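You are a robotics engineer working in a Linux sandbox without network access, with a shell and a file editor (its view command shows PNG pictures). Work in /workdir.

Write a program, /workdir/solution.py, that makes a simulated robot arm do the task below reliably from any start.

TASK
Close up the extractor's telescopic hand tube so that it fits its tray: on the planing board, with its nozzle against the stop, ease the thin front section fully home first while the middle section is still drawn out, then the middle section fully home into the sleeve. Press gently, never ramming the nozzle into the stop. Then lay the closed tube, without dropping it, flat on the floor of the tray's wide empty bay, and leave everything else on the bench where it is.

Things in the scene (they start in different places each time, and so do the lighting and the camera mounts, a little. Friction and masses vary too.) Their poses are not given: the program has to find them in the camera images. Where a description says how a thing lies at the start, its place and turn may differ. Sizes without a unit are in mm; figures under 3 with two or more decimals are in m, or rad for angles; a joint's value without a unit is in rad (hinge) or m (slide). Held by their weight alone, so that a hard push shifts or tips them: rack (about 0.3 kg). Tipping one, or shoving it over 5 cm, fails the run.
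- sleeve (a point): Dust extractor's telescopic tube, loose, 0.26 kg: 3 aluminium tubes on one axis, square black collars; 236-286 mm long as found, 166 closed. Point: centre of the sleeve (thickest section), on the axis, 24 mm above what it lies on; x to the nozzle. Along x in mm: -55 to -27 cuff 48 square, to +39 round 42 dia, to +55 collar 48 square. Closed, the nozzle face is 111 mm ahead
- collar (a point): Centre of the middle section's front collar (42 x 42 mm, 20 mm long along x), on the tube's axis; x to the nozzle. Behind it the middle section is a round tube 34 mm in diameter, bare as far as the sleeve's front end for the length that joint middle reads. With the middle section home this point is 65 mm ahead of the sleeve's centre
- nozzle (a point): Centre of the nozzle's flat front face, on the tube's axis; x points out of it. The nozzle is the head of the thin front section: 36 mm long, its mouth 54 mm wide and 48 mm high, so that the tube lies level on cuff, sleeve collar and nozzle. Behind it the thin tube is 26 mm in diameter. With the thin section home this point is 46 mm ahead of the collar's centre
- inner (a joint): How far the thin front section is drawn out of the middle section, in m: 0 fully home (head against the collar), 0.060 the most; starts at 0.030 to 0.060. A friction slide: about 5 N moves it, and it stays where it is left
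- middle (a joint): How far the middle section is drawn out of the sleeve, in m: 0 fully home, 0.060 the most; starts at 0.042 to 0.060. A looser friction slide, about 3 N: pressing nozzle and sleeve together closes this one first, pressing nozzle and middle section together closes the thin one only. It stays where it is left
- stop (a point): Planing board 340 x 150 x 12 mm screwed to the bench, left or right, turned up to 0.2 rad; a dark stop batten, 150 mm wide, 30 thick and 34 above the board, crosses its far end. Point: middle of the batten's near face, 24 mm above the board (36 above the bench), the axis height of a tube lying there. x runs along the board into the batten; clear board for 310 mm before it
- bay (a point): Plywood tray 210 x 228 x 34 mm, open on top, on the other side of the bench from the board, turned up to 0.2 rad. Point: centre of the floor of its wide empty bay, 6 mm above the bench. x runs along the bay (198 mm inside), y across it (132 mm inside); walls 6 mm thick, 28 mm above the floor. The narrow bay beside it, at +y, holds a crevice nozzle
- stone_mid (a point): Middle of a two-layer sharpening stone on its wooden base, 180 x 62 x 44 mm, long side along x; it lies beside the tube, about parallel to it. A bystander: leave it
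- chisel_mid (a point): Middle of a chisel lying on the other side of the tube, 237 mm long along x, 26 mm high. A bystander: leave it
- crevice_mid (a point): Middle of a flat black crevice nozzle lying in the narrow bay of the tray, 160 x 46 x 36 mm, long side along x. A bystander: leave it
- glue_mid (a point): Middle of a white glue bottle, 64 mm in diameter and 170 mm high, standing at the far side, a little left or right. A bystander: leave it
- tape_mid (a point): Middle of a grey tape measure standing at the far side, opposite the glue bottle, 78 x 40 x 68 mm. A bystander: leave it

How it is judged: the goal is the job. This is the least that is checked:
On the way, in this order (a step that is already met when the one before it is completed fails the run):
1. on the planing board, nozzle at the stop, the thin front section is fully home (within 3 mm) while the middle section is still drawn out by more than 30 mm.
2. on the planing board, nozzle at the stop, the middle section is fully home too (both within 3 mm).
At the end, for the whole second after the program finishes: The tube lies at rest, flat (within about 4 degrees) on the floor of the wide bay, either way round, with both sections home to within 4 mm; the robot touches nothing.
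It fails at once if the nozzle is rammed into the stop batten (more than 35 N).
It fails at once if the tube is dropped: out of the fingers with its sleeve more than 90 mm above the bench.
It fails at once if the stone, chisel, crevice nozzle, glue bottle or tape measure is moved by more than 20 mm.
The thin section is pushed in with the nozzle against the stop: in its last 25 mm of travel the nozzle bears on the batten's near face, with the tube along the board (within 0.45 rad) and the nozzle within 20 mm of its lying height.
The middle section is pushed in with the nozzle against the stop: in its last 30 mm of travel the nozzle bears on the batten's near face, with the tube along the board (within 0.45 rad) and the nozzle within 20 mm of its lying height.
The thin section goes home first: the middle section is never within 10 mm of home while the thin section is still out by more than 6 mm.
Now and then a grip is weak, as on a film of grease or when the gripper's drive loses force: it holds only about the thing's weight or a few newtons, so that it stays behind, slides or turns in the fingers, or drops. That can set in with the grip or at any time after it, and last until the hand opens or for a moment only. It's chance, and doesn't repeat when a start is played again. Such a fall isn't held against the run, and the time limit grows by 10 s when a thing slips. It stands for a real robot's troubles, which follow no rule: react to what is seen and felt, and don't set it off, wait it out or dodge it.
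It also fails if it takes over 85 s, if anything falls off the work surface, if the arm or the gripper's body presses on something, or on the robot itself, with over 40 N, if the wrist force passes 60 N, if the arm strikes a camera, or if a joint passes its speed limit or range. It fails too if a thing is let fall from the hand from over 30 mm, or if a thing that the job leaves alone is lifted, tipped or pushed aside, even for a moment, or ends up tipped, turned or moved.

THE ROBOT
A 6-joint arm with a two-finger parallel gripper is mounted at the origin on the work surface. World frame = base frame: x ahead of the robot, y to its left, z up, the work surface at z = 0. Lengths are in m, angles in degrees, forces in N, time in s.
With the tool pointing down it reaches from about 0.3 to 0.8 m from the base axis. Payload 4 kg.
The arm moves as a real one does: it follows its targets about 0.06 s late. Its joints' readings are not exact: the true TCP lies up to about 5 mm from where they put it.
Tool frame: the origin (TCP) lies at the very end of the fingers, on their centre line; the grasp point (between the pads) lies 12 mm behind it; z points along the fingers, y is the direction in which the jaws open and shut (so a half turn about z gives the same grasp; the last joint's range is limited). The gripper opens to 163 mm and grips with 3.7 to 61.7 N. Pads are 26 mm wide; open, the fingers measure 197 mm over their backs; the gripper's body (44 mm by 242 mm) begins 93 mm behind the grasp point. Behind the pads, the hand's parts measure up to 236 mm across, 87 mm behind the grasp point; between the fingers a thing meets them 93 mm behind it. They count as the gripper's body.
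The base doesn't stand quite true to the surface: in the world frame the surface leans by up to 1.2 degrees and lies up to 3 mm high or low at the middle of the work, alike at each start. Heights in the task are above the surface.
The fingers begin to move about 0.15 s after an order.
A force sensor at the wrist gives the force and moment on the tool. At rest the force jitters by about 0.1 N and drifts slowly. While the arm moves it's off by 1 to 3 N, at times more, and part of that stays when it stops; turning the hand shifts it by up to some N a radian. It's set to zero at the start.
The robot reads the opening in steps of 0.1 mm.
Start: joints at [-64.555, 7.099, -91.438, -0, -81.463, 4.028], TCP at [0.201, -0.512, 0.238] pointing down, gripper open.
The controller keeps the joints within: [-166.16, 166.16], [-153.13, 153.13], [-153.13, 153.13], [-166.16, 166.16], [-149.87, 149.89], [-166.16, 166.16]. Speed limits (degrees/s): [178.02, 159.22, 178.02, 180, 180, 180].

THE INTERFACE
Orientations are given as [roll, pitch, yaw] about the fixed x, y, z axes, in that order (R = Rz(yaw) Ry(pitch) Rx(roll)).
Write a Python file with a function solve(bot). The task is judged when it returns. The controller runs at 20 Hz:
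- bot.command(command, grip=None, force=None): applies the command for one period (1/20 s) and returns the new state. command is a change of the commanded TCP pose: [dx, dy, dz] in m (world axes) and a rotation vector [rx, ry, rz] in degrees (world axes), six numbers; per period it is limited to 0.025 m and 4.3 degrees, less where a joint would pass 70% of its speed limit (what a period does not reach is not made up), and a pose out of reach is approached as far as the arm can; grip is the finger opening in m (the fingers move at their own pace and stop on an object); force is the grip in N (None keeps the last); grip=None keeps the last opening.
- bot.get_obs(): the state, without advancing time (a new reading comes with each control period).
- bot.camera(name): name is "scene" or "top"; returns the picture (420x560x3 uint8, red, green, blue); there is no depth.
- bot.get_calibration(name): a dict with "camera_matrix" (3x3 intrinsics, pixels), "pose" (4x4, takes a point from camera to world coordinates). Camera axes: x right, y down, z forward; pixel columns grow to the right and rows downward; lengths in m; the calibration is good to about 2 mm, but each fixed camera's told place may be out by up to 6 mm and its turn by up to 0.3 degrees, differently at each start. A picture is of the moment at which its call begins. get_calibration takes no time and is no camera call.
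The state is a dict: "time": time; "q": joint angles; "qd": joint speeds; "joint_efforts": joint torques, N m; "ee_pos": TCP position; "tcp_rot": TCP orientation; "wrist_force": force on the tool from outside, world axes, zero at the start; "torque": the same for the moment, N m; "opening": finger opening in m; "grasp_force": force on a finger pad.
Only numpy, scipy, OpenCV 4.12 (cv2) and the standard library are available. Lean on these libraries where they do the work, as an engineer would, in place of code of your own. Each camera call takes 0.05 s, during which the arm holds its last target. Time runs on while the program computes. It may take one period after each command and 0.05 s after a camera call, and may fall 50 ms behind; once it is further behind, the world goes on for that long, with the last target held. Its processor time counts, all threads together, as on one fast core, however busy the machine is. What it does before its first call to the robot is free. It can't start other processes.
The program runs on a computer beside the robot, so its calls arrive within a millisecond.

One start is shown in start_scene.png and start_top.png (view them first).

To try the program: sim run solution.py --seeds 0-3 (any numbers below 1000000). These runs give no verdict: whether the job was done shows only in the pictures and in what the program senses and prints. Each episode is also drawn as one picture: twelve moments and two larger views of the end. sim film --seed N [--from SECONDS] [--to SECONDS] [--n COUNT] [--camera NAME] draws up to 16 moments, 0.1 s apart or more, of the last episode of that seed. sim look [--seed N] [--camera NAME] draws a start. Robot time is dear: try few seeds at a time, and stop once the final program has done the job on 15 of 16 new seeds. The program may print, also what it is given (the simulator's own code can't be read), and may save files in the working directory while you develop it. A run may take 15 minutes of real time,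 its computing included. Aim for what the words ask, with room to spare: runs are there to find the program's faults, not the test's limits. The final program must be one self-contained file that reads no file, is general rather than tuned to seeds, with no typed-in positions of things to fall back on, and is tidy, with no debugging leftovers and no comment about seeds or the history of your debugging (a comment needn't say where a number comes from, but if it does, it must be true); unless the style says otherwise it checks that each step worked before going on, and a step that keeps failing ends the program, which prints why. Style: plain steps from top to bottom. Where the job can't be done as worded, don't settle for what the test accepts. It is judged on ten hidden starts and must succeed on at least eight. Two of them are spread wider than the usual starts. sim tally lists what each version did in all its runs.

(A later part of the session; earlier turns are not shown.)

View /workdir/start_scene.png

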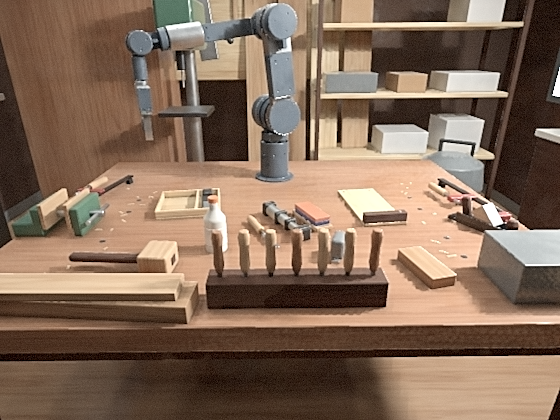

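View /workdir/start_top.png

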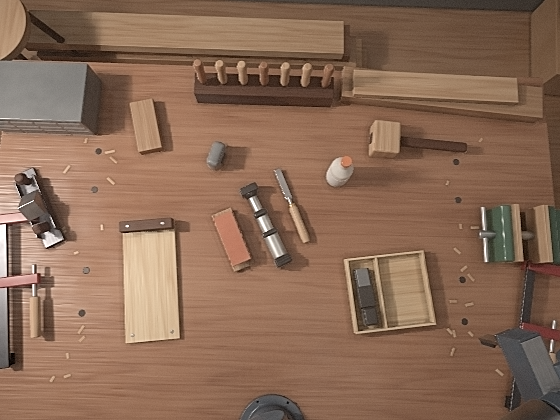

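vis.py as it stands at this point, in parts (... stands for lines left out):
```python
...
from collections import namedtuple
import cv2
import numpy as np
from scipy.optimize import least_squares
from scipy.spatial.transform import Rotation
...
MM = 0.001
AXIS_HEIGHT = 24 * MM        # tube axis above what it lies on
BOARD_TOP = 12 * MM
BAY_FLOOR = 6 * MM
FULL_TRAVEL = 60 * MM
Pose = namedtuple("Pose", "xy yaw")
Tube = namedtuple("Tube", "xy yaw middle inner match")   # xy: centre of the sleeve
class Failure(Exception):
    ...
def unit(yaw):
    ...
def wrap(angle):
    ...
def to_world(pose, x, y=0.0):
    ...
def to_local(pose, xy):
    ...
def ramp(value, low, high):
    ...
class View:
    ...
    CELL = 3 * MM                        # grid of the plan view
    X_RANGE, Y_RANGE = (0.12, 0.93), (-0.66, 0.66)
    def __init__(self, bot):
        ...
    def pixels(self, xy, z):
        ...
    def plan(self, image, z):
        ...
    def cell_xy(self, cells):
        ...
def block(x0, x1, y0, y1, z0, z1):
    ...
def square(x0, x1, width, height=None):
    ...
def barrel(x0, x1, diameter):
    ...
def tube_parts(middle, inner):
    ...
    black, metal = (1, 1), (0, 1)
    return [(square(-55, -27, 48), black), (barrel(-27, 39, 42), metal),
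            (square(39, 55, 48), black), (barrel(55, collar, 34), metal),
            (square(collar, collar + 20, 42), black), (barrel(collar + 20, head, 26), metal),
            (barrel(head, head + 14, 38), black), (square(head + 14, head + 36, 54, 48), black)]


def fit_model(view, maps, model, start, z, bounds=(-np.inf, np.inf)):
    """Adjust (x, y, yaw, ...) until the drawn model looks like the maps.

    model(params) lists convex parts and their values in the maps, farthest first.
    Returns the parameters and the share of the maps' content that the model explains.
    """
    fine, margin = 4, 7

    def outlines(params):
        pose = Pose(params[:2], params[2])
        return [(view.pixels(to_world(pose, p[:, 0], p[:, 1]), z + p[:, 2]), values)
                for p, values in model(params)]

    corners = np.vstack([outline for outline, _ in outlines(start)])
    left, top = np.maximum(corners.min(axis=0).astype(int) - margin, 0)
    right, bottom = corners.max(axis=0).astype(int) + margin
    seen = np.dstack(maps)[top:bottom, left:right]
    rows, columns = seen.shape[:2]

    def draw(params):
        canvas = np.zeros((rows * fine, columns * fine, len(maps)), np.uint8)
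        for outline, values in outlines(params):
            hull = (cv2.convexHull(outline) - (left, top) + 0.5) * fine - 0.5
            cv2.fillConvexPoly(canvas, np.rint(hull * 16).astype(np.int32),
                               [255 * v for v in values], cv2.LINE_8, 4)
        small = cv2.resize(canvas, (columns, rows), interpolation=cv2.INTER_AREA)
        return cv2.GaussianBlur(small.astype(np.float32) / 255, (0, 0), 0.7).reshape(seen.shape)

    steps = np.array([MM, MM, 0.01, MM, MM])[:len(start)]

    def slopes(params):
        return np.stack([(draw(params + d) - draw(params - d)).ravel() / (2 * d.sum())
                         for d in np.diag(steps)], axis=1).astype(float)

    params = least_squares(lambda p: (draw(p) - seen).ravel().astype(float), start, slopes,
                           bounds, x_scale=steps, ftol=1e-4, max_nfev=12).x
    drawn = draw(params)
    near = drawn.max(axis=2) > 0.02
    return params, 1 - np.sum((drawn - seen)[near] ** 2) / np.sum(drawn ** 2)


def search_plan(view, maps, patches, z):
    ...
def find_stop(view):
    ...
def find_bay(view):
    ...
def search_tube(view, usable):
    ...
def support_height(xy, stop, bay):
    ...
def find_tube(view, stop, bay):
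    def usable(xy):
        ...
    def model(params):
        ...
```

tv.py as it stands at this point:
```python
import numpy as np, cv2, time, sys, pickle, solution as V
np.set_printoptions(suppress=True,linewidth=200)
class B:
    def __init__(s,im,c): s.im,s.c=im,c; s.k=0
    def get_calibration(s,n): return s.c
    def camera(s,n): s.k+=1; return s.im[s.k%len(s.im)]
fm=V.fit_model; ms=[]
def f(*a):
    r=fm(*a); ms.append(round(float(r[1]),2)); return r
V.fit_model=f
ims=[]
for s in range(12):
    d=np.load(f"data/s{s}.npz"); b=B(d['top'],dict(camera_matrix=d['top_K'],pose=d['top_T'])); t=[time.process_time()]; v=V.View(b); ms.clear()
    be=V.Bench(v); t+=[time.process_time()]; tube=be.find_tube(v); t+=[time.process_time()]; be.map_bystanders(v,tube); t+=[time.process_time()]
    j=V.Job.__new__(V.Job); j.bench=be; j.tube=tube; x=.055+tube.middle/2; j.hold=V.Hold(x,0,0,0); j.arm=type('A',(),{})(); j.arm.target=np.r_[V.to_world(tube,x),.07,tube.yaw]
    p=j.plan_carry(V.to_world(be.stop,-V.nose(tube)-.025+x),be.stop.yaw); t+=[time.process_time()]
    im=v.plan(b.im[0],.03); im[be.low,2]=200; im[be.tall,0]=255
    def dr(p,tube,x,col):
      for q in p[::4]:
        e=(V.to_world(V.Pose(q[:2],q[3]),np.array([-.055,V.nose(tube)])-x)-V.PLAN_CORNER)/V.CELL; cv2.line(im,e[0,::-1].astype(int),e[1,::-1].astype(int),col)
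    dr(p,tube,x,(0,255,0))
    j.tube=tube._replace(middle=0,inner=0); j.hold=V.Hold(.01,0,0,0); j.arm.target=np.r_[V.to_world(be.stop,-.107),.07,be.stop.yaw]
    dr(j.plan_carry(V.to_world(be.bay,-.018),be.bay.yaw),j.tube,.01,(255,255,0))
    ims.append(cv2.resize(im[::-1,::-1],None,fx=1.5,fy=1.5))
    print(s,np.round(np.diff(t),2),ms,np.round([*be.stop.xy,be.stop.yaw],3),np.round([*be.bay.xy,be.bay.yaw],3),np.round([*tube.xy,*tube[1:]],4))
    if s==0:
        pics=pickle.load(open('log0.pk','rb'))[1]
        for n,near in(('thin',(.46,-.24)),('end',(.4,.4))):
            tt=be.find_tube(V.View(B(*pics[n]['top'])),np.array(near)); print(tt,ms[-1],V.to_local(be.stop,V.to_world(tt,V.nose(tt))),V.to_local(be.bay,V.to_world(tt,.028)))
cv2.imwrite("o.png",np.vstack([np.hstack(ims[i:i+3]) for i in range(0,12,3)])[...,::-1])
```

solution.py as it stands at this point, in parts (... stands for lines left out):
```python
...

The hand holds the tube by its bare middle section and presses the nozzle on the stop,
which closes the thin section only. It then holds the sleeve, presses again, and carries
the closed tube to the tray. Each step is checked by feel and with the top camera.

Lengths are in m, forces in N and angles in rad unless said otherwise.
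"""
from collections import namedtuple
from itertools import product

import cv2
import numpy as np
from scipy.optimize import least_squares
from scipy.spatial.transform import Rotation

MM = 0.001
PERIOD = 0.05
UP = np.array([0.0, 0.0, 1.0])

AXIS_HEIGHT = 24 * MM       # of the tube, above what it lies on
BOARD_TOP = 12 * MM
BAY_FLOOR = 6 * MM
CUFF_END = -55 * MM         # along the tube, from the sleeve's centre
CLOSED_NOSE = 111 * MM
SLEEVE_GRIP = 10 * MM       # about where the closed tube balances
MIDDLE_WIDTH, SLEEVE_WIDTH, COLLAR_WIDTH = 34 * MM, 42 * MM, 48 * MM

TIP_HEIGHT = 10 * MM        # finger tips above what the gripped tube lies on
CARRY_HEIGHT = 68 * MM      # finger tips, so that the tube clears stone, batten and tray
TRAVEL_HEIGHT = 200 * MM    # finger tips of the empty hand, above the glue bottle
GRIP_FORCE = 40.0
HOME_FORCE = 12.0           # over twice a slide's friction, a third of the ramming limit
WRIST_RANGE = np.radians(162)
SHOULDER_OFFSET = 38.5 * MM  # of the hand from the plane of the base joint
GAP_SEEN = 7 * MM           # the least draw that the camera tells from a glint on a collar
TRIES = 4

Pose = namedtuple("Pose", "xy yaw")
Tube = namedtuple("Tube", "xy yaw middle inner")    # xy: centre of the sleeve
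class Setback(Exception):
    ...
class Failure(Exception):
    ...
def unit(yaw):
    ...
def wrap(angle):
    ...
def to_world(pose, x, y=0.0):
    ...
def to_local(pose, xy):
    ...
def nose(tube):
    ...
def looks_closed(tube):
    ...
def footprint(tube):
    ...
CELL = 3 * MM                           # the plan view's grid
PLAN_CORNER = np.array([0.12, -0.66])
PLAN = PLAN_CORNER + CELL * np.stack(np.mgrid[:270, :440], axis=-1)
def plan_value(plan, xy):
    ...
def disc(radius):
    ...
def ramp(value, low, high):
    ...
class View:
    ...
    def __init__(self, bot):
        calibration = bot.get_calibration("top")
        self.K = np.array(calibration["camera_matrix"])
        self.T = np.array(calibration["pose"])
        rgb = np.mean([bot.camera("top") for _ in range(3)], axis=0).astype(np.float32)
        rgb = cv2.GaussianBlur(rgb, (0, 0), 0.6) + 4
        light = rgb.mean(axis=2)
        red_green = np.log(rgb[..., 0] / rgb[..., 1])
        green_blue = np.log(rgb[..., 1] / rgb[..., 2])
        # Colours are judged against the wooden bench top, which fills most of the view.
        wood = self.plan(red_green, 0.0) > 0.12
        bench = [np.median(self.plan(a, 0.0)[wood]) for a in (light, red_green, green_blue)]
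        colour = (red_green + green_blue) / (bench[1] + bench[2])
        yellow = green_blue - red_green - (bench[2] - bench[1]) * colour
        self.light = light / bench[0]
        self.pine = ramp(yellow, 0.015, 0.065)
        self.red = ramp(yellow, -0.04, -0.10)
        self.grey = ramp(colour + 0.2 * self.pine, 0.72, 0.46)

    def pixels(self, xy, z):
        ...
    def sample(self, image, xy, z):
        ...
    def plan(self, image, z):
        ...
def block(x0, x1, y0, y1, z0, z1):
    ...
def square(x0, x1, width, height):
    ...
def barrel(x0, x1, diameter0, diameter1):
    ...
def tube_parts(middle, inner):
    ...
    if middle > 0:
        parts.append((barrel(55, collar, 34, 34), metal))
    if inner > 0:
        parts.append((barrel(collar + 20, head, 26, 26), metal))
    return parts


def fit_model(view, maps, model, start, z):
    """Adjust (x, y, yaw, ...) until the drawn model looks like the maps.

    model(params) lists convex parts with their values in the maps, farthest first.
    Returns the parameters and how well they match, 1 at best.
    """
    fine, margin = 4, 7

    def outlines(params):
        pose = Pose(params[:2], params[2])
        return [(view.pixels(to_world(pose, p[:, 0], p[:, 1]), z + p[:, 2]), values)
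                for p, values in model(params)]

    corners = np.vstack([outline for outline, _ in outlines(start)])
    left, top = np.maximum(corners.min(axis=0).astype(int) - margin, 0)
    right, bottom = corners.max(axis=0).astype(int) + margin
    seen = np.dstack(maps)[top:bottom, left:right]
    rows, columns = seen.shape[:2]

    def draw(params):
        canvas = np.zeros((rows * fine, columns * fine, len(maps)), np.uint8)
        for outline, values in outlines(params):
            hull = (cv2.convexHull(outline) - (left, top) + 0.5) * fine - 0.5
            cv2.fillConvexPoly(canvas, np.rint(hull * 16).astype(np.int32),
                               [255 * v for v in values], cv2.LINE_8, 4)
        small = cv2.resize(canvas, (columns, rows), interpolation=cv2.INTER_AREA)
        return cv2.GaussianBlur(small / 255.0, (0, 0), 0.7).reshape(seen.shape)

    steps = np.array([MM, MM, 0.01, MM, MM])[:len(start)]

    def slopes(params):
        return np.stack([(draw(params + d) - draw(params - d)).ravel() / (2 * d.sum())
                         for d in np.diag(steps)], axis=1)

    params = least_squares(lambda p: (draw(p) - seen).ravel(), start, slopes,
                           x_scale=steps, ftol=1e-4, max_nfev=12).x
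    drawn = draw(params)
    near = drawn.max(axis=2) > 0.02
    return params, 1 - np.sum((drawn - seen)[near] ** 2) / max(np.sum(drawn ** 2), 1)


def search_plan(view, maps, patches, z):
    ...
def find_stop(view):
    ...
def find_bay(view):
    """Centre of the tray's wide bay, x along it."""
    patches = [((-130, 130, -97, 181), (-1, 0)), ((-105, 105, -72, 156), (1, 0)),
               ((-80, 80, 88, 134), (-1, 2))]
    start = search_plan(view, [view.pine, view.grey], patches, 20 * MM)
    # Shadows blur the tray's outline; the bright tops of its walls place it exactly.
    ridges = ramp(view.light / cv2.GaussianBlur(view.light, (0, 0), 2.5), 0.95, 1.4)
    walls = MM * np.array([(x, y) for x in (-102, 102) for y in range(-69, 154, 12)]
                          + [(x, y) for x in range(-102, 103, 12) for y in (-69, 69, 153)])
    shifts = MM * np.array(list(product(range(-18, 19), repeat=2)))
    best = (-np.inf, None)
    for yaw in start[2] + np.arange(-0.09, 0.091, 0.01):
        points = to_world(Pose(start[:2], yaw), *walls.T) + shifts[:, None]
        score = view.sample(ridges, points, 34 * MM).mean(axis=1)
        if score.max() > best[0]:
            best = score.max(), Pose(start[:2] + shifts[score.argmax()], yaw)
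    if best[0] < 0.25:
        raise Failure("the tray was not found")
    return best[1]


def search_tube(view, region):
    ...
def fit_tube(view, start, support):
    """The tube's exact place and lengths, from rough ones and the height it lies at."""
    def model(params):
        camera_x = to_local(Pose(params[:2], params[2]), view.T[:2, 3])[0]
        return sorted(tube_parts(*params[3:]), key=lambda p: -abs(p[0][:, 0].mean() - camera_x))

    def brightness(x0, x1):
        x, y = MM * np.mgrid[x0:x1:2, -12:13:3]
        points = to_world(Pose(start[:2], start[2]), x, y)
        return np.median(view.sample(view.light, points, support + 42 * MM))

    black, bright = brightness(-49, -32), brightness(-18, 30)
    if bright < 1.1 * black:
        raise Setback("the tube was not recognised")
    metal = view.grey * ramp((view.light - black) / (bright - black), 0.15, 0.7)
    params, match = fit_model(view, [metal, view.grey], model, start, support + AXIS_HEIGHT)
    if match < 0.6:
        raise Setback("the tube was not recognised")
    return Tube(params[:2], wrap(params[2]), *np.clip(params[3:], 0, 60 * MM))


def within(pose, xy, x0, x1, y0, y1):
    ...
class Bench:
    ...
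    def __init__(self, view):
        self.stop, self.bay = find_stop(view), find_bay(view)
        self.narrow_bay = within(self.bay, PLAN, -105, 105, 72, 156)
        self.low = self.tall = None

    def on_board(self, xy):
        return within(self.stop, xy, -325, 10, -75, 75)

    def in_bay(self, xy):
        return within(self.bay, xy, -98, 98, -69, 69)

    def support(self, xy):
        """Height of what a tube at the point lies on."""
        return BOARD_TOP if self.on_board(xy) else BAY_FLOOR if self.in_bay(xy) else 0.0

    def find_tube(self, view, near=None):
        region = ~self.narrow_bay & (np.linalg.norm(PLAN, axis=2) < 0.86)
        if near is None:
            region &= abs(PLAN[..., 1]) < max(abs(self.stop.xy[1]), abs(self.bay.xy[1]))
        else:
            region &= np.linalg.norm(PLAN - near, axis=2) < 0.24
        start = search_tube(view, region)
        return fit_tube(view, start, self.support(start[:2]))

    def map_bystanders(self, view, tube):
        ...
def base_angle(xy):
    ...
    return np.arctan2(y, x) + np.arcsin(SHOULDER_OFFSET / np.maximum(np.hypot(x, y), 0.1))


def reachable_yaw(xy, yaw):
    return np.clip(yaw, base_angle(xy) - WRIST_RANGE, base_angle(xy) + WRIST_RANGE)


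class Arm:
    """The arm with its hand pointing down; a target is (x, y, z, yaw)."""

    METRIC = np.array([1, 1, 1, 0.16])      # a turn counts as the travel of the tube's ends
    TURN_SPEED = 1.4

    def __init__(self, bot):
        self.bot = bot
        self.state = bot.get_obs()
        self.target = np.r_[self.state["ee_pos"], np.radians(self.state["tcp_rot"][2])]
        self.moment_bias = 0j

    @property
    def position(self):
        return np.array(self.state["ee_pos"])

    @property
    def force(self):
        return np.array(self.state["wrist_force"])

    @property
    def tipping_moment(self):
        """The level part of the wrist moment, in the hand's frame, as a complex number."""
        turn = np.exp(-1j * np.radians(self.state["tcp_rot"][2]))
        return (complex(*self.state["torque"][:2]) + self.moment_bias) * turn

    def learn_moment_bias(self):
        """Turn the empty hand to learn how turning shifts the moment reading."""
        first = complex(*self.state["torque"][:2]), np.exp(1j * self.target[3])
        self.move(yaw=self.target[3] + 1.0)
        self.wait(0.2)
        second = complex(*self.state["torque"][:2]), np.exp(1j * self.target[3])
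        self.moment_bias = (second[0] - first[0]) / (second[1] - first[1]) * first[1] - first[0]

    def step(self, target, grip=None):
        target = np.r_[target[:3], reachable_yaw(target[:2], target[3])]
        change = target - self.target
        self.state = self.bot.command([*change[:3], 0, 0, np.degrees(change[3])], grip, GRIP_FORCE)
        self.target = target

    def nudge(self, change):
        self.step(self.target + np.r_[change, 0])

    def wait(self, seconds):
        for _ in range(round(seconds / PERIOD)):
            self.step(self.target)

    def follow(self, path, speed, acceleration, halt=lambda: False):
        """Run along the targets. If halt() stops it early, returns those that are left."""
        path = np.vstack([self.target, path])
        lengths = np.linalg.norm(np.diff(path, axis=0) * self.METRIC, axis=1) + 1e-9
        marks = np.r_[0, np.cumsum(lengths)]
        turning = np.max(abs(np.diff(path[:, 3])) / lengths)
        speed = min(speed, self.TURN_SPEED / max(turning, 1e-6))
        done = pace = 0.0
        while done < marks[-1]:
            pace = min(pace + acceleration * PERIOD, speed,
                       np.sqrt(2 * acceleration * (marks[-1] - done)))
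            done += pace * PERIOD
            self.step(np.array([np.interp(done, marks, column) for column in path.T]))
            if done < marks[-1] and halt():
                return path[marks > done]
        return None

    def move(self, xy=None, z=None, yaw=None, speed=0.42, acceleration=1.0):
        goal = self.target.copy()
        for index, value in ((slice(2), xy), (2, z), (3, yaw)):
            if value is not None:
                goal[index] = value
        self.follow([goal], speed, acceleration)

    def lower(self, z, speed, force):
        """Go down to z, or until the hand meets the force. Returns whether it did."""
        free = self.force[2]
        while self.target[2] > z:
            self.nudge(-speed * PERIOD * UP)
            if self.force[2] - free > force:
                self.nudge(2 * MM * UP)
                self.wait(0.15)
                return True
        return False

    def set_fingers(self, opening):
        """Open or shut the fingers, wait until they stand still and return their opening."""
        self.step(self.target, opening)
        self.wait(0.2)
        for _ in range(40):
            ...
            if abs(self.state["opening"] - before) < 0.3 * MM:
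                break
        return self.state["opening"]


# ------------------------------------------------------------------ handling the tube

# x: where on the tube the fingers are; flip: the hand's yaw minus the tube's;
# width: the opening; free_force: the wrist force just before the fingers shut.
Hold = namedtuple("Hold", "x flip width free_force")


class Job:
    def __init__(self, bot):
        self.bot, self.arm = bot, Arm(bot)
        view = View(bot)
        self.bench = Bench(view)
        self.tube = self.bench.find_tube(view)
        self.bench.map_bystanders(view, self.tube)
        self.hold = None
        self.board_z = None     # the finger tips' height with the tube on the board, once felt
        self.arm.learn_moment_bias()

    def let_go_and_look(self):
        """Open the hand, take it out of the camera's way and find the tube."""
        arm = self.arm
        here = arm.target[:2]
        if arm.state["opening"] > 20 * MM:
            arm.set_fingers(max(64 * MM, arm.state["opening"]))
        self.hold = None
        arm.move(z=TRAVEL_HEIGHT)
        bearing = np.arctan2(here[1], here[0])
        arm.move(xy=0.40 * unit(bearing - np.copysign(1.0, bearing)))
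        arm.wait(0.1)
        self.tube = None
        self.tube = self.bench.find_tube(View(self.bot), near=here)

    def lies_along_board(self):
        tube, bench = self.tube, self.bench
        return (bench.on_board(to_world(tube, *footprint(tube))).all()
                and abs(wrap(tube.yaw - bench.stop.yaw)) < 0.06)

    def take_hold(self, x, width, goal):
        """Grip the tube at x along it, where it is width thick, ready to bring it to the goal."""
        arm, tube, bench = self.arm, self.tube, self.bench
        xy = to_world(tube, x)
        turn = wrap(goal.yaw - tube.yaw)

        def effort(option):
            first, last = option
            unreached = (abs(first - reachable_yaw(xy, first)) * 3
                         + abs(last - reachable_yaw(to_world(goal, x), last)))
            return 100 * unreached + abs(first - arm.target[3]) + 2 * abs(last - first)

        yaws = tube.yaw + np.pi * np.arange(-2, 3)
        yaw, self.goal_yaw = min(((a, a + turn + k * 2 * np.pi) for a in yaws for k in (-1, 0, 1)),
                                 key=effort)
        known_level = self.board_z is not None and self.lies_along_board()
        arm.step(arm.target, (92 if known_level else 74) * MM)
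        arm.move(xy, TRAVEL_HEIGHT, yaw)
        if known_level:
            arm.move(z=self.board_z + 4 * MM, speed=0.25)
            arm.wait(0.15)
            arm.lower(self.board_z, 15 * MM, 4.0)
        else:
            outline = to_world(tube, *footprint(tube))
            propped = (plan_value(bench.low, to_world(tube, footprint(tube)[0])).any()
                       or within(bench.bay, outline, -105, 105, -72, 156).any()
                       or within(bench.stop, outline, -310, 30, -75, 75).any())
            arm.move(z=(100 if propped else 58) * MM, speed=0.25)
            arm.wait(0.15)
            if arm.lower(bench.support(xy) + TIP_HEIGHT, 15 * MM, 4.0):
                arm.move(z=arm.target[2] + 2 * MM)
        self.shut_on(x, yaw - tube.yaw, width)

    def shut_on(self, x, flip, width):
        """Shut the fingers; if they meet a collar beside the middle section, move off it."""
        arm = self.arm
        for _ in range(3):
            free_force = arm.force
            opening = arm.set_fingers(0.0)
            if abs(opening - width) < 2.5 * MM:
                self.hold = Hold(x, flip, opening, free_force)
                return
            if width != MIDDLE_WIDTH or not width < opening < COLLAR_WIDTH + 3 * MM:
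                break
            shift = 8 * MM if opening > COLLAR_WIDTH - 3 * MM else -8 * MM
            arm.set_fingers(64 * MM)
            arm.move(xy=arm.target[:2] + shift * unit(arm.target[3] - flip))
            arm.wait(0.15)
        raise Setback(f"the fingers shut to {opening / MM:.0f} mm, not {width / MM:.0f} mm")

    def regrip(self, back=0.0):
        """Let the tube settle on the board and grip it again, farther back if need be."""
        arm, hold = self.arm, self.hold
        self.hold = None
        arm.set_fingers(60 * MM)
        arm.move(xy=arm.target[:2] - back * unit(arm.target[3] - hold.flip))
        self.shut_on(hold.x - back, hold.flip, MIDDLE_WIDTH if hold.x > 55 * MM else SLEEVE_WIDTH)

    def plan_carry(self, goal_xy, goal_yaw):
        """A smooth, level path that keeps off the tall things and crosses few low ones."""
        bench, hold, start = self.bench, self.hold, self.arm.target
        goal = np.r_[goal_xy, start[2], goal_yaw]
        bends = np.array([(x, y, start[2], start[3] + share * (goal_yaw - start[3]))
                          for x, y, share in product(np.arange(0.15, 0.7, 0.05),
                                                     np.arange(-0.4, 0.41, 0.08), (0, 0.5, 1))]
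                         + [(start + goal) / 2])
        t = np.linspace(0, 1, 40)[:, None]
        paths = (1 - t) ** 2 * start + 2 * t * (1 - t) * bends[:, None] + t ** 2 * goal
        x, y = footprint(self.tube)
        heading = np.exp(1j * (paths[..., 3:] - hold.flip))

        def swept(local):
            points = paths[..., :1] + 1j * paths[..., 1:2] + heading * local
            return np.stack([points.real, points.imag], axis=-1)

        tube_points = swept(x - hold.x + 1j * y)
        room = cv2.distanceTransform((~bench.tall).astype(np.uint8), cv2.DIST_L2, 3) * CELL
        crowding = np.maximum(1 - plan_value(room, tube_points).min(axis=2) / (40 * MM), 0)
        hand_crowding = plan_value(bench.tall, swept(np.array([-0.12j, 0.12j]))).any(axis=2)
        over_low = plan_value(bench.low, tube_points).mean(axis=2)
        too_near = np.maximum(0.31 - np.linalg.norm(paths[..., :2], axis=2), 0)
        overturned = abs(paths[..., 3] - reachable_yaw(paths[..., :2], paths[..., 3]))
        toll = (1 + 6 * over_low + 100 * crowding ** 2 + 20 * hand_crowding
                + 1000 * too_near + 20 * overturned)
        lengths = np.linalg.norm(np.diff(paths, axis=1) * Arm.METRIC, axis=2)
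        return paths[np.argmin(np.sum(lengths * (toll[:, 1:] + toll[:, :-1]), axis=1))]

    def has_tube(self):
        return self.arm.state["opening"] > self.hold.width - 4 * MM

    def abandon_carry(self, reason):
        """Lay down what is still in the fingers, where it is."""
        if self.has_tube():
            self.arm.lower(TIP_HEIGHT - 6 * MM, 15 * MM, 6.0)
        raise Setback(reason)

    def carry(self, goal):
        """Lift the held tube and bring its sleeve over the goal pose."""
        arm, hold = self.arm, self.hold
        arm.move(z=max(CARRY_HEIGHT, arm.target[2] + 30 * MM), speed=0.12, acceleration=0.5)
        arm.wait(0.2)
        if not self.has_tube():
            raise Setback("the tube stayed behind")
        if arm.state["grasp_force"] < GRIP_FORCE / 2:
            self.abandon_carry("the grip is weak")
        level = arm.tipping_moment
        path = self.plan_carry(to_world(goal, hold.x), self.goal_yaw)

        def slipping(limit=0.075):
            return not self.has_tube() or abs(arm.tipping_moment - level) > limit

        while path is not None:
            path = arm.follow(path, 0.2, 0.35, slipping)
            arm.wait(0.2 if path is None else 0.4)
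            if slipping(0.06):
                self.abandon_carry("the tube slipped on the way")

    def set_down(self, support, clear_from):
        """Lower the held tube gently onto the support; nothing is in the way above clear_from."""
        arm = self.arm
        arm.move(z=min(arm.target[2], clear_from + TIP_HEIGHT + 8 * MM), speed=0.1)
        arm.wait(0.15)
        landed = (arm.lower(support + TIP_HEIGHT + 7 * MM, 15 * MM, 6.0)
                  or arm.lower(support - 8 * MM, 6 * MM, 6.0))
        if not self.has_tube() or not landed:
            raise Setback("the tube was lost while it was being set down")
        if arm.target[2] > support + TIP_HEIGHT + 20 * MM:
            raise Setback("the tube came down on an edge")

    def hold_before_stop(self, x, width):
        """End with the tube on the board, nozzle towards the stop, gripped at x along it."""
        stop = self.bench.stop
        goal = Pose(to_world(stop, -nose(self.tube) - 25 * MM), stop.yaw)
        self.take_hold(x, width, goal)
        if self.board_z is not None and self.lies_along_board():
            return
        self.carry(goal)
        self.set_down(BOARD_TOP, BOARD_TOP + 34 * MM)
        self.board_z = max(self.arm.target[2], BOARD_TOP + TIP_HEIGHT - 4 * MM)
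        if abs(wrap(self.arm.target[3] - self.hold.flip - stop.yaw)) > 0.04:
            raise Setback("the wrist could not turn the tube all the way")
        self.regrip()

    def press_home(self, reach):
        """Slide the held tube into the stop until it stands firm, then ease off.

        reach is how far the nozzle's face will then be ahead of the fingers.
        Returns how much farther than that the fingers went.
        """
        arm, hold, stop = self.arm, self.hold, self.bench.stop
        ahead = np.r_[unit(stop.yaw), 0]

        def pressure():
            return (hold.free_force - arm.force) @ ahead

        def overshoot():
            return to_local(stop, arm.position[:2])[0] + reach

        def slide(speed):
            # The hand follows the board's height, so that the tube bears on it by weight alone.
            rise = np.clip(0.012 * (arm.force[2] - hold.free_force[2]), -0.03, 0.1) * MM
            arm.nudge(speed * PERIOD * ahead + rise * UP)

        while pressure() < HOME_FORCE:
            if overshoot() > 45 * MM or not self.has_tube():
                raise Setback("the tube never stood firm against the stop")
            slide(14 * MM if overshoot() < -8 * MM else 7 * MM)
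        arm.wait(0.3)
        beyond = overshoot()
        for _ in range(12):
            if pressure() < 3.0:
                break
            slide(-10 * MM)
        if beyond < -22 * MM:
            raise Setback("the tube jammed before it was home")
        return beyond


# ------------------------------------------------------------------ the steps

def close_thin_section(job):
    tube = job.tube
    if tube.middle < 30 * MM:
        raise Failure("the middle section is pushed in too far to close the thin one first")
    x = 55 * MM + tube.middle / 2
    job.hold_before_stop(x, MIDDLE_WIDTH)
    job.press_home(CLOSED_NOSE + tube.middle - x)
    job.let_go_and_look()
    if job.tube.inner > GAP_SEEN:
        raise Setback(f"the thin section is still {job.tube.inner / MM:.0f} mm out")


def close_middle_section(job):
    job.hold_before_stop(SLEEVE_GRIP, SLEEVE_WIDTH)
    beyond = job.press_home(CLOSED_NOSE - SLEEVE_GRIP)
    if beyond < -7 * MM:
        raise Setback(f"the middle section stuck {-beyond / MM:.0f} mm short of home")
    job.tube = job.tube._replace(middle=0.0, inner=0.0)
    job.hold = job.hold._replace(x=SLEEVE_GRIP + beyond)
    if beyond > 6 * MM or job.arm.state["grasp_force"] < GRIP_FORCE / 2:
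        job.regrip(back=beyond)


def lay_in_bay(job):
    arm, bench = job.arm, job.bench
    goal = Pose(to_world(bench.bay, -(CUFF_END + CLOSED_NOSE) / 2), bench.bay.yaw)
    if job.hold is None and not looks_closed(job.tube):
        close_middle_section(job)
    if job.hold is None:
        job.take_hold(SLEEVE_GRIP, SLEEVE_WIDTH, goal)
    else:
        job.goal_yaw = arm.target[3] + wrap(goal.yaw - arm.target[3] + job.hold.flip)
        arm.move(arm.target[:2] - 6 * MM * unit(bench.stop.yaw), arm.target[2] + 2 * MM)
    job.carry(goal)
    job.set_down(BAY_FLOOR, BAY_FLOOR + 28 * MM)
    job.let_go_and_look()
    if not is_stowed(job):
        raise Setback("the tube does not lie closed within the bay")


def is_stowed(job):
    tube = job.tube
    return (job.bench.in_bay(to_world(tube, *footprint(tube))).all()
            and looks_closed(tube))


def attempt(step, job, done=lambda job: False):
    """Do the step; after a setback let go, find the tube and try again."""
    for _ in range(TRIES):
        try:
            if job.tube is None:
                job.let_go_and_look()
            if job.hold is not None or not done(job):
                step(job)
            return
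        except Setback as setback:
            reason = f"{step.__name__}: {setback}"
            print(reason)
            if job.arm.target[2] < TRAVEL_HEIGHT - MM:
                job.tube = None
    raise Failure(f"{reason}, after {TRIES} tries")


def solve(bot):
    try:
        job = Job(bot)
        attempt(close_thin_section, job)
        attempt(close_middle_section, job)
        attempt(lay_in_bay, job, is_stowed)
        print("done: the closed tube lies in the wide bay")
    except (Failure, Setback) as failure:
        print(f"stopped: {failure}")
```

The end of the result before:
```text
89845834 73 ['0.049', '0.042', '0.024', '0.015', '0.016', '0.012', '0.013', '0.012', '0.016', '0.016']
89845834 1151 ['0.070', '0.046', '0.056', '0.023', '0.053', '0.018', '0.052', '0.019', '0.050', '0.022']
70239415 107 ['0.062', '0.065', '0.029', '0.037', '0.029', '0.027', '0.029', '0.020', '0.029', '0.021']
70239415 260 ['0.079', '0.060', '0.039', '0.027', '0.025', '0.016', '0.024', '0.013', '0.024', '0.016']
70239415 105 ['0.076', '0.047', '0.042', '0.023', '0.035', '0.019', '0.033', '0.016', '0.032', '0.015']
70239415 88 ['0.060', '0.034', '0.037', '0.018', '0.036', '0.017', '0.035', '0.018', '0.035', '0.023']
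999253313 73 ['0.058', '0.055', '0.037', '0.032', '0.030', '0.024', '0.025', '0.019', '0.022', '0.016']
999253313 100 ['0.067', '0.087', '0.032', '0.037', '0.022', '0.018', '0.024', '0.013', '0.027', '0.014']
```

```bash
cd /workdir; python3 - <<'E'
s=open('solution.py').read()
def rep(a,b,n=1):
    global s
    assert s.count(a)==n,(a,s.count(a)); s=s.replace(a,b)
def span(a,b,new):
    global s
    i=s.index(a); j=s.index(b,i) if b else len(s); s=s[:i]+new+s[j:]
rep("from collections import namedtuple","from collections import deque, namedtuple")
rep("from scipy.spatial.transform import Rotation\n","")
rep("        self.pine = ramp(yellow, 0.015, 0.065)\n","        self.pine = ramp(yellow / np.percentile(self.plan(yellow, 0.0), 96), 0.2, 0.7)\n")
rep("def fit_model(view, maps, model, start, z):","def fit_model(view, maps, model, start, z, bounds=(-np.inf, np.inf)):")
rep("start, slopes,\n","start, slopes, bounds=bounds,\n")
rep("np.arange(-0.09, 0.091, 0.01)","np.arange(-0.16, 0.161, 0.01)")
rep("(bright - black), 0.15, 0.7)\n","(bright - black), 0.25, 0.75)\n    bounds = np.r_[[-np.inf] * 3, -MM, -MM], np.r_[[np.inf] * 3, 63 * MM, 63 * MM]\n")
rep("model, start, support + AXIS_HEIGHT)","model, start, support + AXIS_HEIGHT,\n                              bounds)")
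rep('''        self.low = self.tall = None
''','''        self.low = self.tall = None
        offset = (CUFF_END + CLOSED_NOSE) / 2
        self.berths = [Pose(to_world(self.bay, -offset), self.bay.yaw),
                       Pose(to_world(self.bay, offset), self.bay.yaw + np.pi)]
''')
rep('''    def find_tube(self, view, near=None):
''','''    def is_uneven(self, points):
        """Whether a tube over the points would lie on a bystander, the tray or an edge."""
        board = within(self.stop, points, -310, 30, -75, 75)
        return (plan_value(self.low, points).any()
                or within(self.bay, points, -105, 105, -72, 156).any()
                or (board.any() and not self.on_board(points).all()))

    def find_tube(self, view, near=None):
''')
span("class Arm:","    def nudge(",'''class Arm:
    """The arm with its hand pointing down; a target is (x, y, z, yaw)."""

    METRIC = np.array([1, 1, 1, 0.16])      # a turn counts as the travel of the tube's ends
    TURN_SPEED = 1.25
    SWAY_MOMENT = 0.13                      # N m at the wrist per m/s2, with the tube in hand

    def __init__(self, bot):
        self.bot = bot
        self.state = bot.get_obs()
        self.recent = deque([self.state] * 7, maxlen=7)
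        self.target = np.r_[self.position, np.radians(self.state["tcp_rot"][2])]
        self.moment_bias = 0j

    @property
    def position(self):
        return np.array(self.state["ee_pos"])

    @property
    def force(self):
        return np.array(self.state["wrist_force"])

    @property
    def tipping_moment(self):
        """The level wrist moment of the last quarter second, less that of accelerating.

        It is a complex number in the hand's frame: about the tube (real), about the jaws.
        """
        places = np.array([complex(*s["ee_pos"][:2]) for s in self.recent])
        moments = np.array([complex(*s["torque"][:2]) for s in self.recent])[1:-1]
        yaws = np.radians([s["tcp_rot"][2] for s in self.recent])[1:-1]
        sway = 1j * self.SWAY_MOMENT * np.diff(places, 2) / PERIOD ** 2
        return np.mean((moments + self.moment_bias - sway) * np.exp(-1j * yaws))

    def learn_moment_bias(self):
        """Turn the empty hand to learn how turning shifts the moment reading."""
        def reading():
            self.wait(0.35)
            moments = [complex(*s["torque"][:2]) for s in self.recent]
            return np.mean(moments[3:]), np.exp(1j * self.target[3])

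        moment0, turn0 = reading()
        self.move(yaw=self.target[3] + 1.1)
        moment1, turn1 = reading()
        self.moment_bias = (moment1 - moment0) / (turn1 - turn0) * turn0 - moment0

    def step(self, target, grip=None):
        target = np.r_[target[:3], reachable_yaw(target[:2], target[3])]
        change = target - self.target
        self.state = self.bot.command([*change[:3], 0, 0, np.degrees(change[3])], grip, GRIP_FORCE)
        self.recent.append(self.state)
        self.target = target

''')
span("    def follow(","    def move(",'''    def follow(self, path, speed, acceleration, halt=lambda: False):
        """Run along the targets. Returns False if halt() cut it short."""
        path = np.vstack([self.target, path])
        lengths = np.linalg.norm(np.diff(path, axis=0) * self.METRIC, axis=1) + 1e-9
        marks = np.r_[0, np.cumsum(lengths)]
        turning = np.max(abs(np.diff(path[:, 3])) / np.maximum(lengths, 1e-5))
        speed = min(speed, self.TURN_SPEED / max(turning, 1e-6))
        done = pace = 0.0
        while done < marks[-1]:
            pace = min(pace + acceleration * PERIOD, speed,
                       np.sqrt(2 * acceleration * (marks[-1] - done)))
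            done += pace * PERIOD
            self.step(np.array([np.interp(done, marks, column) for column in path.T]))
            if halt():
                return False
        return True

''')
rep('''    def lower(self, z, speed, force):
        """Go down to z, or until the hand meets the force. Returns whether it did."""
        free = self.force[2]
        while self.target[2] > z:
            self.nudge(-speed * PERIOD * UP)
            if self.force[2] - free > force:
                self.nudge(2 * MM * UP)
                self.wait(0.15)
                return True
        return False
''','''    def settle(self):
        """Come to rest in free air, and make up what the controller did not reach."""
        for _ in range(3):
            self.wait(0.25)
            goal = self.target
            yaw = goal[3] + wrap(np.radians(self.state["tcp_rot"][2]) - goal[3])
            if np.linalg.norm(self.position - goal[:3]) < 5 * MM and abs(yaw - goal[3]) < 0.02:
                return
            self.target = np.r_[self.position, yaw]
            self.follow([goal], 0.1, 0.35)
        raise Failure("the arm cannot reach its target")

    def feel(self, direction, distance, speed, force):
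        """Go the distance, or back off on meeting the force. Returns whether it met it."""
        free = self.force
        for _ in range(round(distance / (speed * PERIOD))):
            self.nudge(speed * PERIOD * direction)
            if (free - self.force) @ direction > force:
                self.nudge(-2 * MM * direction)
                self.wait(0.15)
                return True
        return False

    def lower(self, z, speed, force):
        return self.feel(-UP, self.target[2] - z, speed, force)
''')
span("# x: where on the tube",None,'''# x: where on the tube the fingers are; flip: the hand's yaw minus the tube's;
# width: the opening; free_force, free_moment: the wrist's readings before the fingers shut.
Hold = namedtuple("Hold", "x flip width free_force free_moment")


def easiest_goal(goals, x, flip, yaw):
    """Of the poses for a tube held at x, the one the wrist turns to best: (effort, xy, yaw)."""
    options = []
    for goal, turns in product(goals, (-1, 0, 1)):
        xy = to_world(goal, x)
        end = yaw + wrap(goal.yaw + flip - yaw) + 2 * np.pi * turns
        options.append((100 * abs(end - reachable_yaw(xy, end)) + 2 * abs(end - yaw), xy, end))
    return min(options, key=lambda option: option[0])


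class Job:
    """What is known of the bench and the tube, and the ways to handle it."""

    def __init__(self, bot):
        self.bot, self.arm = bot, Arm(bot)
        view = View(bot)
        self.bench = Bench(view)
        self.tube = self.bench.find_tube(view)
        self.bench.map_bystanders(view, self.tube)
        self.hold = None
        self.board_z = None     # the finger tips' height with the tube on the board, once felt
        self.arm.learn_moment_bias()

    def let_go_and_look(self):
        """Open the hand, take it out of the camera's way and find the tube."""
        arm = self.arm
        here = arm.target[:2]
        if arm.state["opening"] > 20 * MM:
            arm.set_fingers(max(arm.state["opening"] + 10 * MM, 62 * MM))
        self.hold = None
        arm.move(z=TRAVEL_HEIGHT)
        bearing = np.arctan2(here[1], here[0])
        for swing, near in ((1.0, here), (1.6, None)):
            arm.move(xy=0.42 * unit(bearing - np.copysign(swing, bearing)))
            arm.wait(0.1)
            try:
                self.tube = self.bench.find_tube(View(self.bot), near)
                return
            except Setback as setback:
                print(setback)
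        raise Failure("the tube cannot be found")

    def lies_along_board(self):
        tube, bench = self.tube, self.bench
        return (self.board_z is not None
                and bench.on_board(to_world(tube, *footprint(tube))).all()
                and abs(wrap(tube.yaw - bench.stop.yaw)) < ALIGNED)

    def take_hold(self, x, width, goals):
        """Grip the tube at x along it, where it is width thick, so as to reach one of the goals."""
        arm, tube, bench = self.arm, self.tube, self.bench
        xy = to_world(tube, x)

        def effort(flip):
            yaw = tube.yaw + flip
            return (300 * abs(yaw - reachable_yaw(xy, yaw)) + abs(yaw - arm.target[3])
                    + easiest_goal(goals, x, flip, yaw)[0])

        flip = min(np.pi * np.arange(-2, 3), key=effort)
        on_board = self.lies_along_board()
        arm.step(arm.target, (92 if on_board else 74) * MM)
        arm.move(xy, TRAVEL_HEIGHT, tube.yaw + flip)
        arm.settle()
        if on_board:
            start, end = self.board_z + 6 * MM, self.board_z
        else:
            propped = bench.is_uneven(to_world(tube, *footprint(tube)))
            end = bench.support(xy) + TIP_HEIGHT
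            start = 100 * MM if propped else end + 2 * AXIS_HEIGHT
        arm.move(z=start, speed=0.25)
        arm.wait(0.15)
        arm.lower(end, 15 * MM, 4.0)
        self.shut_on(x, flip, width)

    def shut_on(self, x, flip, width):
        """Shut the fingers; if they meet a collar beside the middle section, move off it."""
        arm = self.arm
        for _ in range(3):
            arm.wait(0.15)
            free_force, free_moment = arm.force, arm.tipping_moment
            opening = arm.set_fingers(0.0)
            if abs(opening - width) < 2.5 * MM:
                self.hold = Hold(x, flip, opening, free_force, free_moment)
                return
            if width != MIDDLE_WIDTH or not width < opening < COLLAR_WIDTH + 3 * MM:
                break
            shift = 8 * MM if opening > COLLAR_WIDTH - 3 * MM else -8 * MM
            arm.set_fingers(64 * MM)
            arm.move(xy=arm.target[:2] + shift * unit(arm.target[3] - flip))
            arm.wait(0.2)
        raise Setback(f"the fingers shut to {opening / MM:.0f} mm, not {width / MM:.0f} mm")

    def regrip(self, x, width):
        """Let the tube settle on the board and grip it again, at x along it."""
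        arm, hold = self.arm, self.hold
        arm.set_fingers(60 * MM)
        arm.move(arm.target[:2] + (x - hold.x) * unit(arm.target[3] - hold.flip),
                 max(arm.target[2], self.board_z))
        self.shut_on(x, hold.flip, width)

    def has_tube(self):
        return self.arm.state["opening"] > self.hold.width - 4 * MM

    def grip_is_weak(self):
        return self.arm.state["grasp_force"] < GRIP_FORCE / 2

    def under_hand(self, targets, x, y):
        """Where points of the held tube are, for each of the hand's targets."""
        points = (targets[..., :1] + 1j * targets[..., 1:2]
                  + np.exp(1j * (targets[..., 3:] - self.hold.flip)) * (x - self.hold.x + 1j * y))
        return np.stack([points.real, points.imag], axis=-1)

    def plan_carry(self, goal_xy, goal_yaw):
        """A smooth, level path that keeps off the tall things and crosses few low ones."""
        bench, start = self.bench, self.arm.target
        goal = np.r_[goal_xy, start[2], goal_yaw]
        bends = np.array([(x, y, start[2], start[3] + share * (goal_yaw - start[3]))
                          for x, y, share in product(np.arange(0.15, 0.7, 0.05),
                                                     np.arange(-0.4, 0.41, 0.08), (0, 0.5, 1))]
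                         + [(start + goal) / 2])
        t = np.linspace(0, 1, 40)[:, None]
        paths = (1 - t) ** 2 * start + 2 * t * (1 - t) * bends[:, None] + t ** 2 * goal
        tube_points = self.under_hand(paths, *footprint(self.tube))
        hand_ends = self.under_hand(paths, self.hold.x, np.array([-0.12, 0.12]))
        room = cv2.distanceTransform((~bench.tall).astype(np.uint8), cv2.DIST_L2, 3) * CELL
        crowding = np.maximum(1 - plan_value(room, tube_points).min(axis=2) / (40 * MM), 0)
        toll = (1 + 100 * crowding ** 2
                + 20 * plan_value(bench.tall, hand_ends).any(axis=2)
                + 6 * plan_value(bench.low, tube_points).mean(axis=2)
                + 1000 * np.maximum(0.31 - np.linalg.norm(paths[..., :2], axis=2), 0)
                + 20 * abs(paths[..., 3] - reachable_yaw(paths[..., :2], paths[..., 3])))
        lengths = np.linalg.norm(np.diff(paths, axis=1) * Arm.METRIC, axis=2)
        return paths[np.argmin(np.sum(lengths * (toll[:, 1:] + toll[:, :-1]), axis=1))]

    def abandon_carry(self, reason):
        """Lay down what is still in the fingers, where it is."""
        self.arm.wait(0.25)
        if self.has_tube():
            self.arm.lower(TIP_HEIGHT - 8 * MM, 15 * MM, 6.0)
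        raise Setback(reason)

    def carry(self, goals):
        """Lift the held tube and bring it over one of the goals, feeling for slips."""
        arm, hold = self.arm, self.hold
        arm.move(z=max(CARRY_HEIGHT, arm.target[2] + 30 * MM), speed=0.1, acceleration=0.4)
        path = self.plan_carry(*easiest_goal(goals, hold.x, hold.flip, arm.target[3])[1:])
        arm.wait(0.4)
        level = arm.tipping_moment
        # Held level by its middle section the tube is tail-heavy; if not, its cuff has sunk.
        sunk = hold.x > SLEEVE_END and abs((level - hold.free_moment).imag) < 0.03
        if not self.has_tube() or self.grip_is_weak() or sunk:
            self.abandon_carry("the tube slipped as it was lifted")
        weakened = False

        def slipping():
            nonlocal weakened
            weakened |= self.grip_is_weak()
            if not self.has_tube() or abs(arm.tipping_moment - level) > SLIP_MOMENT:
                return True
            return weakened and not self.bench.is_uneven(
                self.under_hand(arm.target, *footprint(self.tube)))

        if not arm.follow(path, 0.2, 0.35, slipping):
            self.abandon_carry("the tube slipped on the way")
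        arm.settle()

    def hover(self, support, edge):
        """Lower the held tube past an edge of the given height, to just above the support."""
        arm = self.arm
        arm.move(z=min(arm.target[2], edge + TIP_HEIGHT + 10 * MM), speed=0.1, acceleration=0.5)
        arm.wait(0.15)
        arm.lower(support + TIP_HEIGHT + 10 * MM, 15 * MM, 6.0)
        if not self.has_tube():
            raise Setback("the tube fell as it was lowered")
        if arm.target[2] > support + TIP_HEIGHT + 20 * MM:
            raise Setback("the tube came down on an edge")

    def set_down(self, support):
        if not self.arm.lower(support - 10 * MM, 7 * MM, 5.0) or not self.has_tube():
            raise Setback("the tube was lost as it was set down")

    def hold_before_stop(self, x, width):
        """End with the tube on the board, nozzle towards the stop, gripped at x along it."""
        arm, stop = self.arm, self.bench.stop
        if self.lies_along_board():
            self.take_hold(x, width, self.bench.berths)
            return
        goals = [Pose(to_world(stop, -nose(self.tube) - 38 * MM), stop.yaw)]
        self.take_hold(x, width, goals)
        self.carry(goals)
        self.hover(BOARD_TOP, BOARD_TOP + 34 * MM)
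        ahead = np.r_[unit(stop.yaw), 0]
        if arm.feel(ahead, 75 * MM, 18 * MM, 3.0):
            arm.move(xy=arm.target[:2] - 3 * MM * ahead[:2])
        self.set_down(BOARD_TOP)
        self.board_z = max(arm.target[2], BOARD_TOP + TIP_HEIGHT - 4 * MM)
        if abs(wrap(arm.target[3] - self.hold.flip - stop.yaw)) > ALIGNED:
            raise Setback("the wrist could not turn the tube all the way")
        self.regrip(x, width)

    def press_home(self, reach):
        """Slide the held tube into the stop until it stands firm, then ease off.

        reach is how far the nozzle's face should then be ahead of the fingers.
        Returns how much farther than that the fingers went.
        """
        arm, hold, stop = self.arm, self.hold, self.bench.stop
        ahead = np.r_[unit(stop.yaw), 0]

        def pressure():
            return (hold.free_force - arm.force) @ ahead

        def overshoot():
            return to_local(stop, arm.position[:2])[0] + reach

        def slide(speed):
            # The hand follows the board's height, so that the tube bears on it by weight alone.
            rise = np.clip(0.012 * (arm.force[2] - hold.free_force[2]), -0.03, 0.1) * MM
            arm.nudge(speed * PERIOD * ahead + rise * UP)

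        while pressure() < HOME_FORCE:
            if overshoot() > 55 * MM or not self.has_tube():
                raise Setback("the tube never stood firm against the stop")
            slide(12 * MM)
        arm.wait(0.3)
        beyond = overshoot()
        for _ in range(12):
            if pressure() < 3.0:
                break
            slide(-10 * MM)
        return beyond


# ------------------------------------------------------------------ the steps

def close_thin_section(job):
    tube = job.tube
    if tube.middle < 30 * MM:
        raise Failure("the middle section is pushed in too far to close the thin one first")
    x = SLEEVE_END + tube.middle / 2
    job.hold_before_stop(x, MIDDLE_WIDTH)
    job.press_home(CLOSED_NOSE + tube.middle - x)
    job.let_go_and_look()
    if job.tube.inner > GAP_SEEN:
        raise Setback(f"the thin section is still {job.tube.inner / MM:.0f} mm out")


def close_middle_section(job):
    job.hold_before_stop(SLEEVE_GRIP, SLEEVE_WIDTH)
    beyond = job.press_home(CLOSED_NOSE - SLEEVE_GRIP)
    if beyond < -GAP_SEEN:
        job.let_go_and_look()
        if not looks_closed(job.tube):
            raise Setback(f"the middle section stuck {-beyond / MM:.0f} mm short of home")
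        return
    job.tube = job.tube._replace(middle=0.0, inner=0.0)
    job.hold = job.hold._replace(x=SLEEVE_GRIP + beyond)
    if beyond > GAP_SEEN or job.grip_is_weak():
        job.regrip(SLEEVE_GRIP, SLEEVE_WIDTH)
    arm = job.arm
    arm.move(arm.target[:2] - 6 * MM * unit(job.bench.stop.yaw), arm.target[2] + 2 * MM,
             acceleration=0.2)


def is_stowed(job):
    tube = job.tube
    return looks_closed(tube) and job.bench.in_bay(to_world(tube, *footprint(tube))).all()


def lay_in_bay(job):
    if job.hold is None and is_stowed(job):
        return
    if not looks_closed(job.tube):
        close_middle_section(job)
    if job.hold is None:
        job.take_hold(SLEEVE_GRIP, SLEEVE_WIDTH, job.bench.berths)
    job.carry(job.bench.berths)
    job.hover(BAY_FLOOR, BAY_FLOOR + 28 * MM)
    job.set_down(BAY_FLOOR)
    job.let_go_and_look()
    if not is_stowed(job):
        raise Setback("the tube does not lie closed within the bay")


def attempt(step, job):
    """Do the step; after a setback let go, find the tube and try again."""
    for _ in range(TRIES):
        try:
            return step(job)
        except Setback as setback:
            print(f"{step.__name__}: {setback}")
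            if job.arm.target[2] < TRAVEL_HEIGHT - MM:
                job.let_go_and_look()
    raise Failure(f"{step.__name__} went wrong {TRIES} times")


def solve(bot):
    try:
        job = Job(bot)
        attempt(close_thin_section, job)
        attempt(close_middle_section, job)
        attempt(lay_in_bay, job)
        print("done: the closed tube lies in the wide bay")
    except (Failure, Setback) as failure:
        print(f"stopped: {failure}")
''')
rep("CLOSED_NOSE = 111 * MM\n","SLEEVE_END = 55 * MM\nCLOSED_NOSE = 111 * MM\n")
rep("WRIST_RANGE =","SLIP_MOMENT = 0.04          # N m; a change this large means the held tube has turned or touched\nALIGNED = 0.06              # the most the tube may be turned from the board when pressed\nWRIST_RANGE =")
open('solution.py','w').write(s)
w=open('wrap.txt').read()
w=w.replace("_tr(Job,'set_down'","_tr(Job,'shut_on',lambda s,r:_r(s.hold.width,s.arm.position))\n_tr(Job,'set_down'")
open('wrap.txt','w').write(w)
E
python3 tv2.py 89845834 70239415 999253313; sed -i 's/V.Hold(x,0,0,0)/V.Hold(x,0,0,0,0)/; s/V.Hold(.01,0,0,0)/V.Hold(.01,0,0,0,0)/' tv.py; OMP_NUM_THREADS=1 python3 tv.py
```

```text
89845834 0 [  605.3    16.  -1690.1    46.     36.8] 0.81 [  41.   266.9  226.6 -197.3]
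89845834 1 [ 372.8 -431.8  -17.2   49.3    3.3] 0.73 [   4.6    7.3   64.1 -634. ]
70239415 0 [ 692.6   72.6 3136.6   53.4   43.7] 0.88 [ -84.6 -298.3  254.6  436.7]
70239415 1 [386.1 371.1  58.2  54.8   2.8] 0.83 [  2.9   4.5   4.  736.7]
70239415 2 [  385.8  -360.1 -1013.9     0.      0. ] 0.76 [-155.1 -823.    -9.4  -19.9]
999253313 0 [  469.8    71.2 -1715.8    49.9    24.5] 0.79 [-169.5 -474.3   94.5  408. ]
999253313 1 [424.3 359.2  70.   49.3   3.6] 0.78 [ 1.500e+00 -1.000e-01  1.413e+02  7.224e+02]
999253313 2 [ 417.6 -388.6  205.6    0.     0. ] 0.76 [-100.3 -732.2   -6.4   -6.8]
0 [2.46 1.03 0.12 0.08] [0.98, 0.89] [ 0.544 -0.237  0.015] [ 0.424  0.399 -0.16 ] [ 0.437  -0.0045  0.6457  0.0563  0.0527]
Tube(xy=array([ 0.37717564, -0.23836212]), yaw=np.float64(-0.00899134422430281), middle=np.float64(0.05715210619573898), inner=np.float64(0.0002696381323977327)) 0.85 (np.float64(0.0010510252353591806), np.float64(-0.0030308339207393464)) (np.float64(0.08299845917327048), np.float64(-0.6324690594141287))
Tube(xy=array([0.40259899, 0.40851362]), yaw=np.float64(-0.15686797470282698), middle=np.float64(0.0), inner=np.float64(0.0)) 0.79 (np.float64(-0.022565824461545248), np.float64(0.6284576129691516)) (np.float64(0.0053565047486442904), np.float64(0.00607023070614173))
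1 [2.53 1.34 0.1  0.07] [0.96, 0.81] [ 0.532 -0.442 -0.036] [ 0.394  0.205 -0.09 ] [ 0.6053  0.016  -1.6901  0.046   0.0368]
2 [2.33 1.14 0.09 0.06] [0.96, 0.88] [0.552 0.376 0.058] [ 0.41  -0.364  0.   ] [0.6926 0.0726 3.1366 0.0534 0.0437]
3 [2.34 0.88 0.09 0.07] [0.98, 0.79] [0.586 0.371 0.055] [ 0.45  -0.375  0.19 ] [ 0.4698  0.0712 -1.7158  0.0499  0.0245]
4 [2.53 1.14 0.11 0.08] [0.97, 0.83] [ 0.556 -0.242  0.165] [0.468 0.368 0.17 ] [ 0.4875 -0.0288  0.8772  0.045   0.0473]
5 [2.3  1.11 0.1  0.07] [0.97, 0.86] [ 0.58   0.405 -0.011] [ 0.426 -0.334 -0.09 ] [0.5417 0.074  2.5607 0.0453 0.0298]
6 [2.45 0.76 0.1  0.07] [0.97, 0.75] [ 0.551  0.267 -0.116] [ 0.412 -0.444 -0.15 ] [ 0.6604 -0.061   2.3699  0.0522  0.06  ]
7 [2.23 0.96 0.09 0.07] [0.99, 0.89] [0.551 0.392 0.116] [ 0.417 -0.326 -0.13 ] [ 0.6134  0.1717 -2.4399  0.056   0.0356]
8 [2.51 0.97 0.1  0.08] [0.97, 0.85] [ 0.644 -0.287  0.031] [ 0.512  0.344 -0.15 ] [ 0.4828 -0.078   1.8434  0.0461  0.0576]
9 [2.38 0.91 0.1  0.08] [0.96, 0.8] [ 0.55  -0.269  0.072] [0.455 0.364 0.11 ] [ 0.7128  0.0828 -2.5867  0.0567  0.0466]
10 [2.51 1.24 0.1  0.07] [0.97, 0.81] [ 0.488 -0.344  0.087] [0.393 0.286 0.13 ] [ 0.6846 -0.1724  2.248   0.0417  0.0439]
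11 [2.19 0.79 0.07 0.05] [0.97, 0.86] [ 0.568 -0.387  0.007] [ 0.387  0.262 -0.12 ] [ 0.4515 -0.1532  0.2018  0.0556  0.032 ]
```

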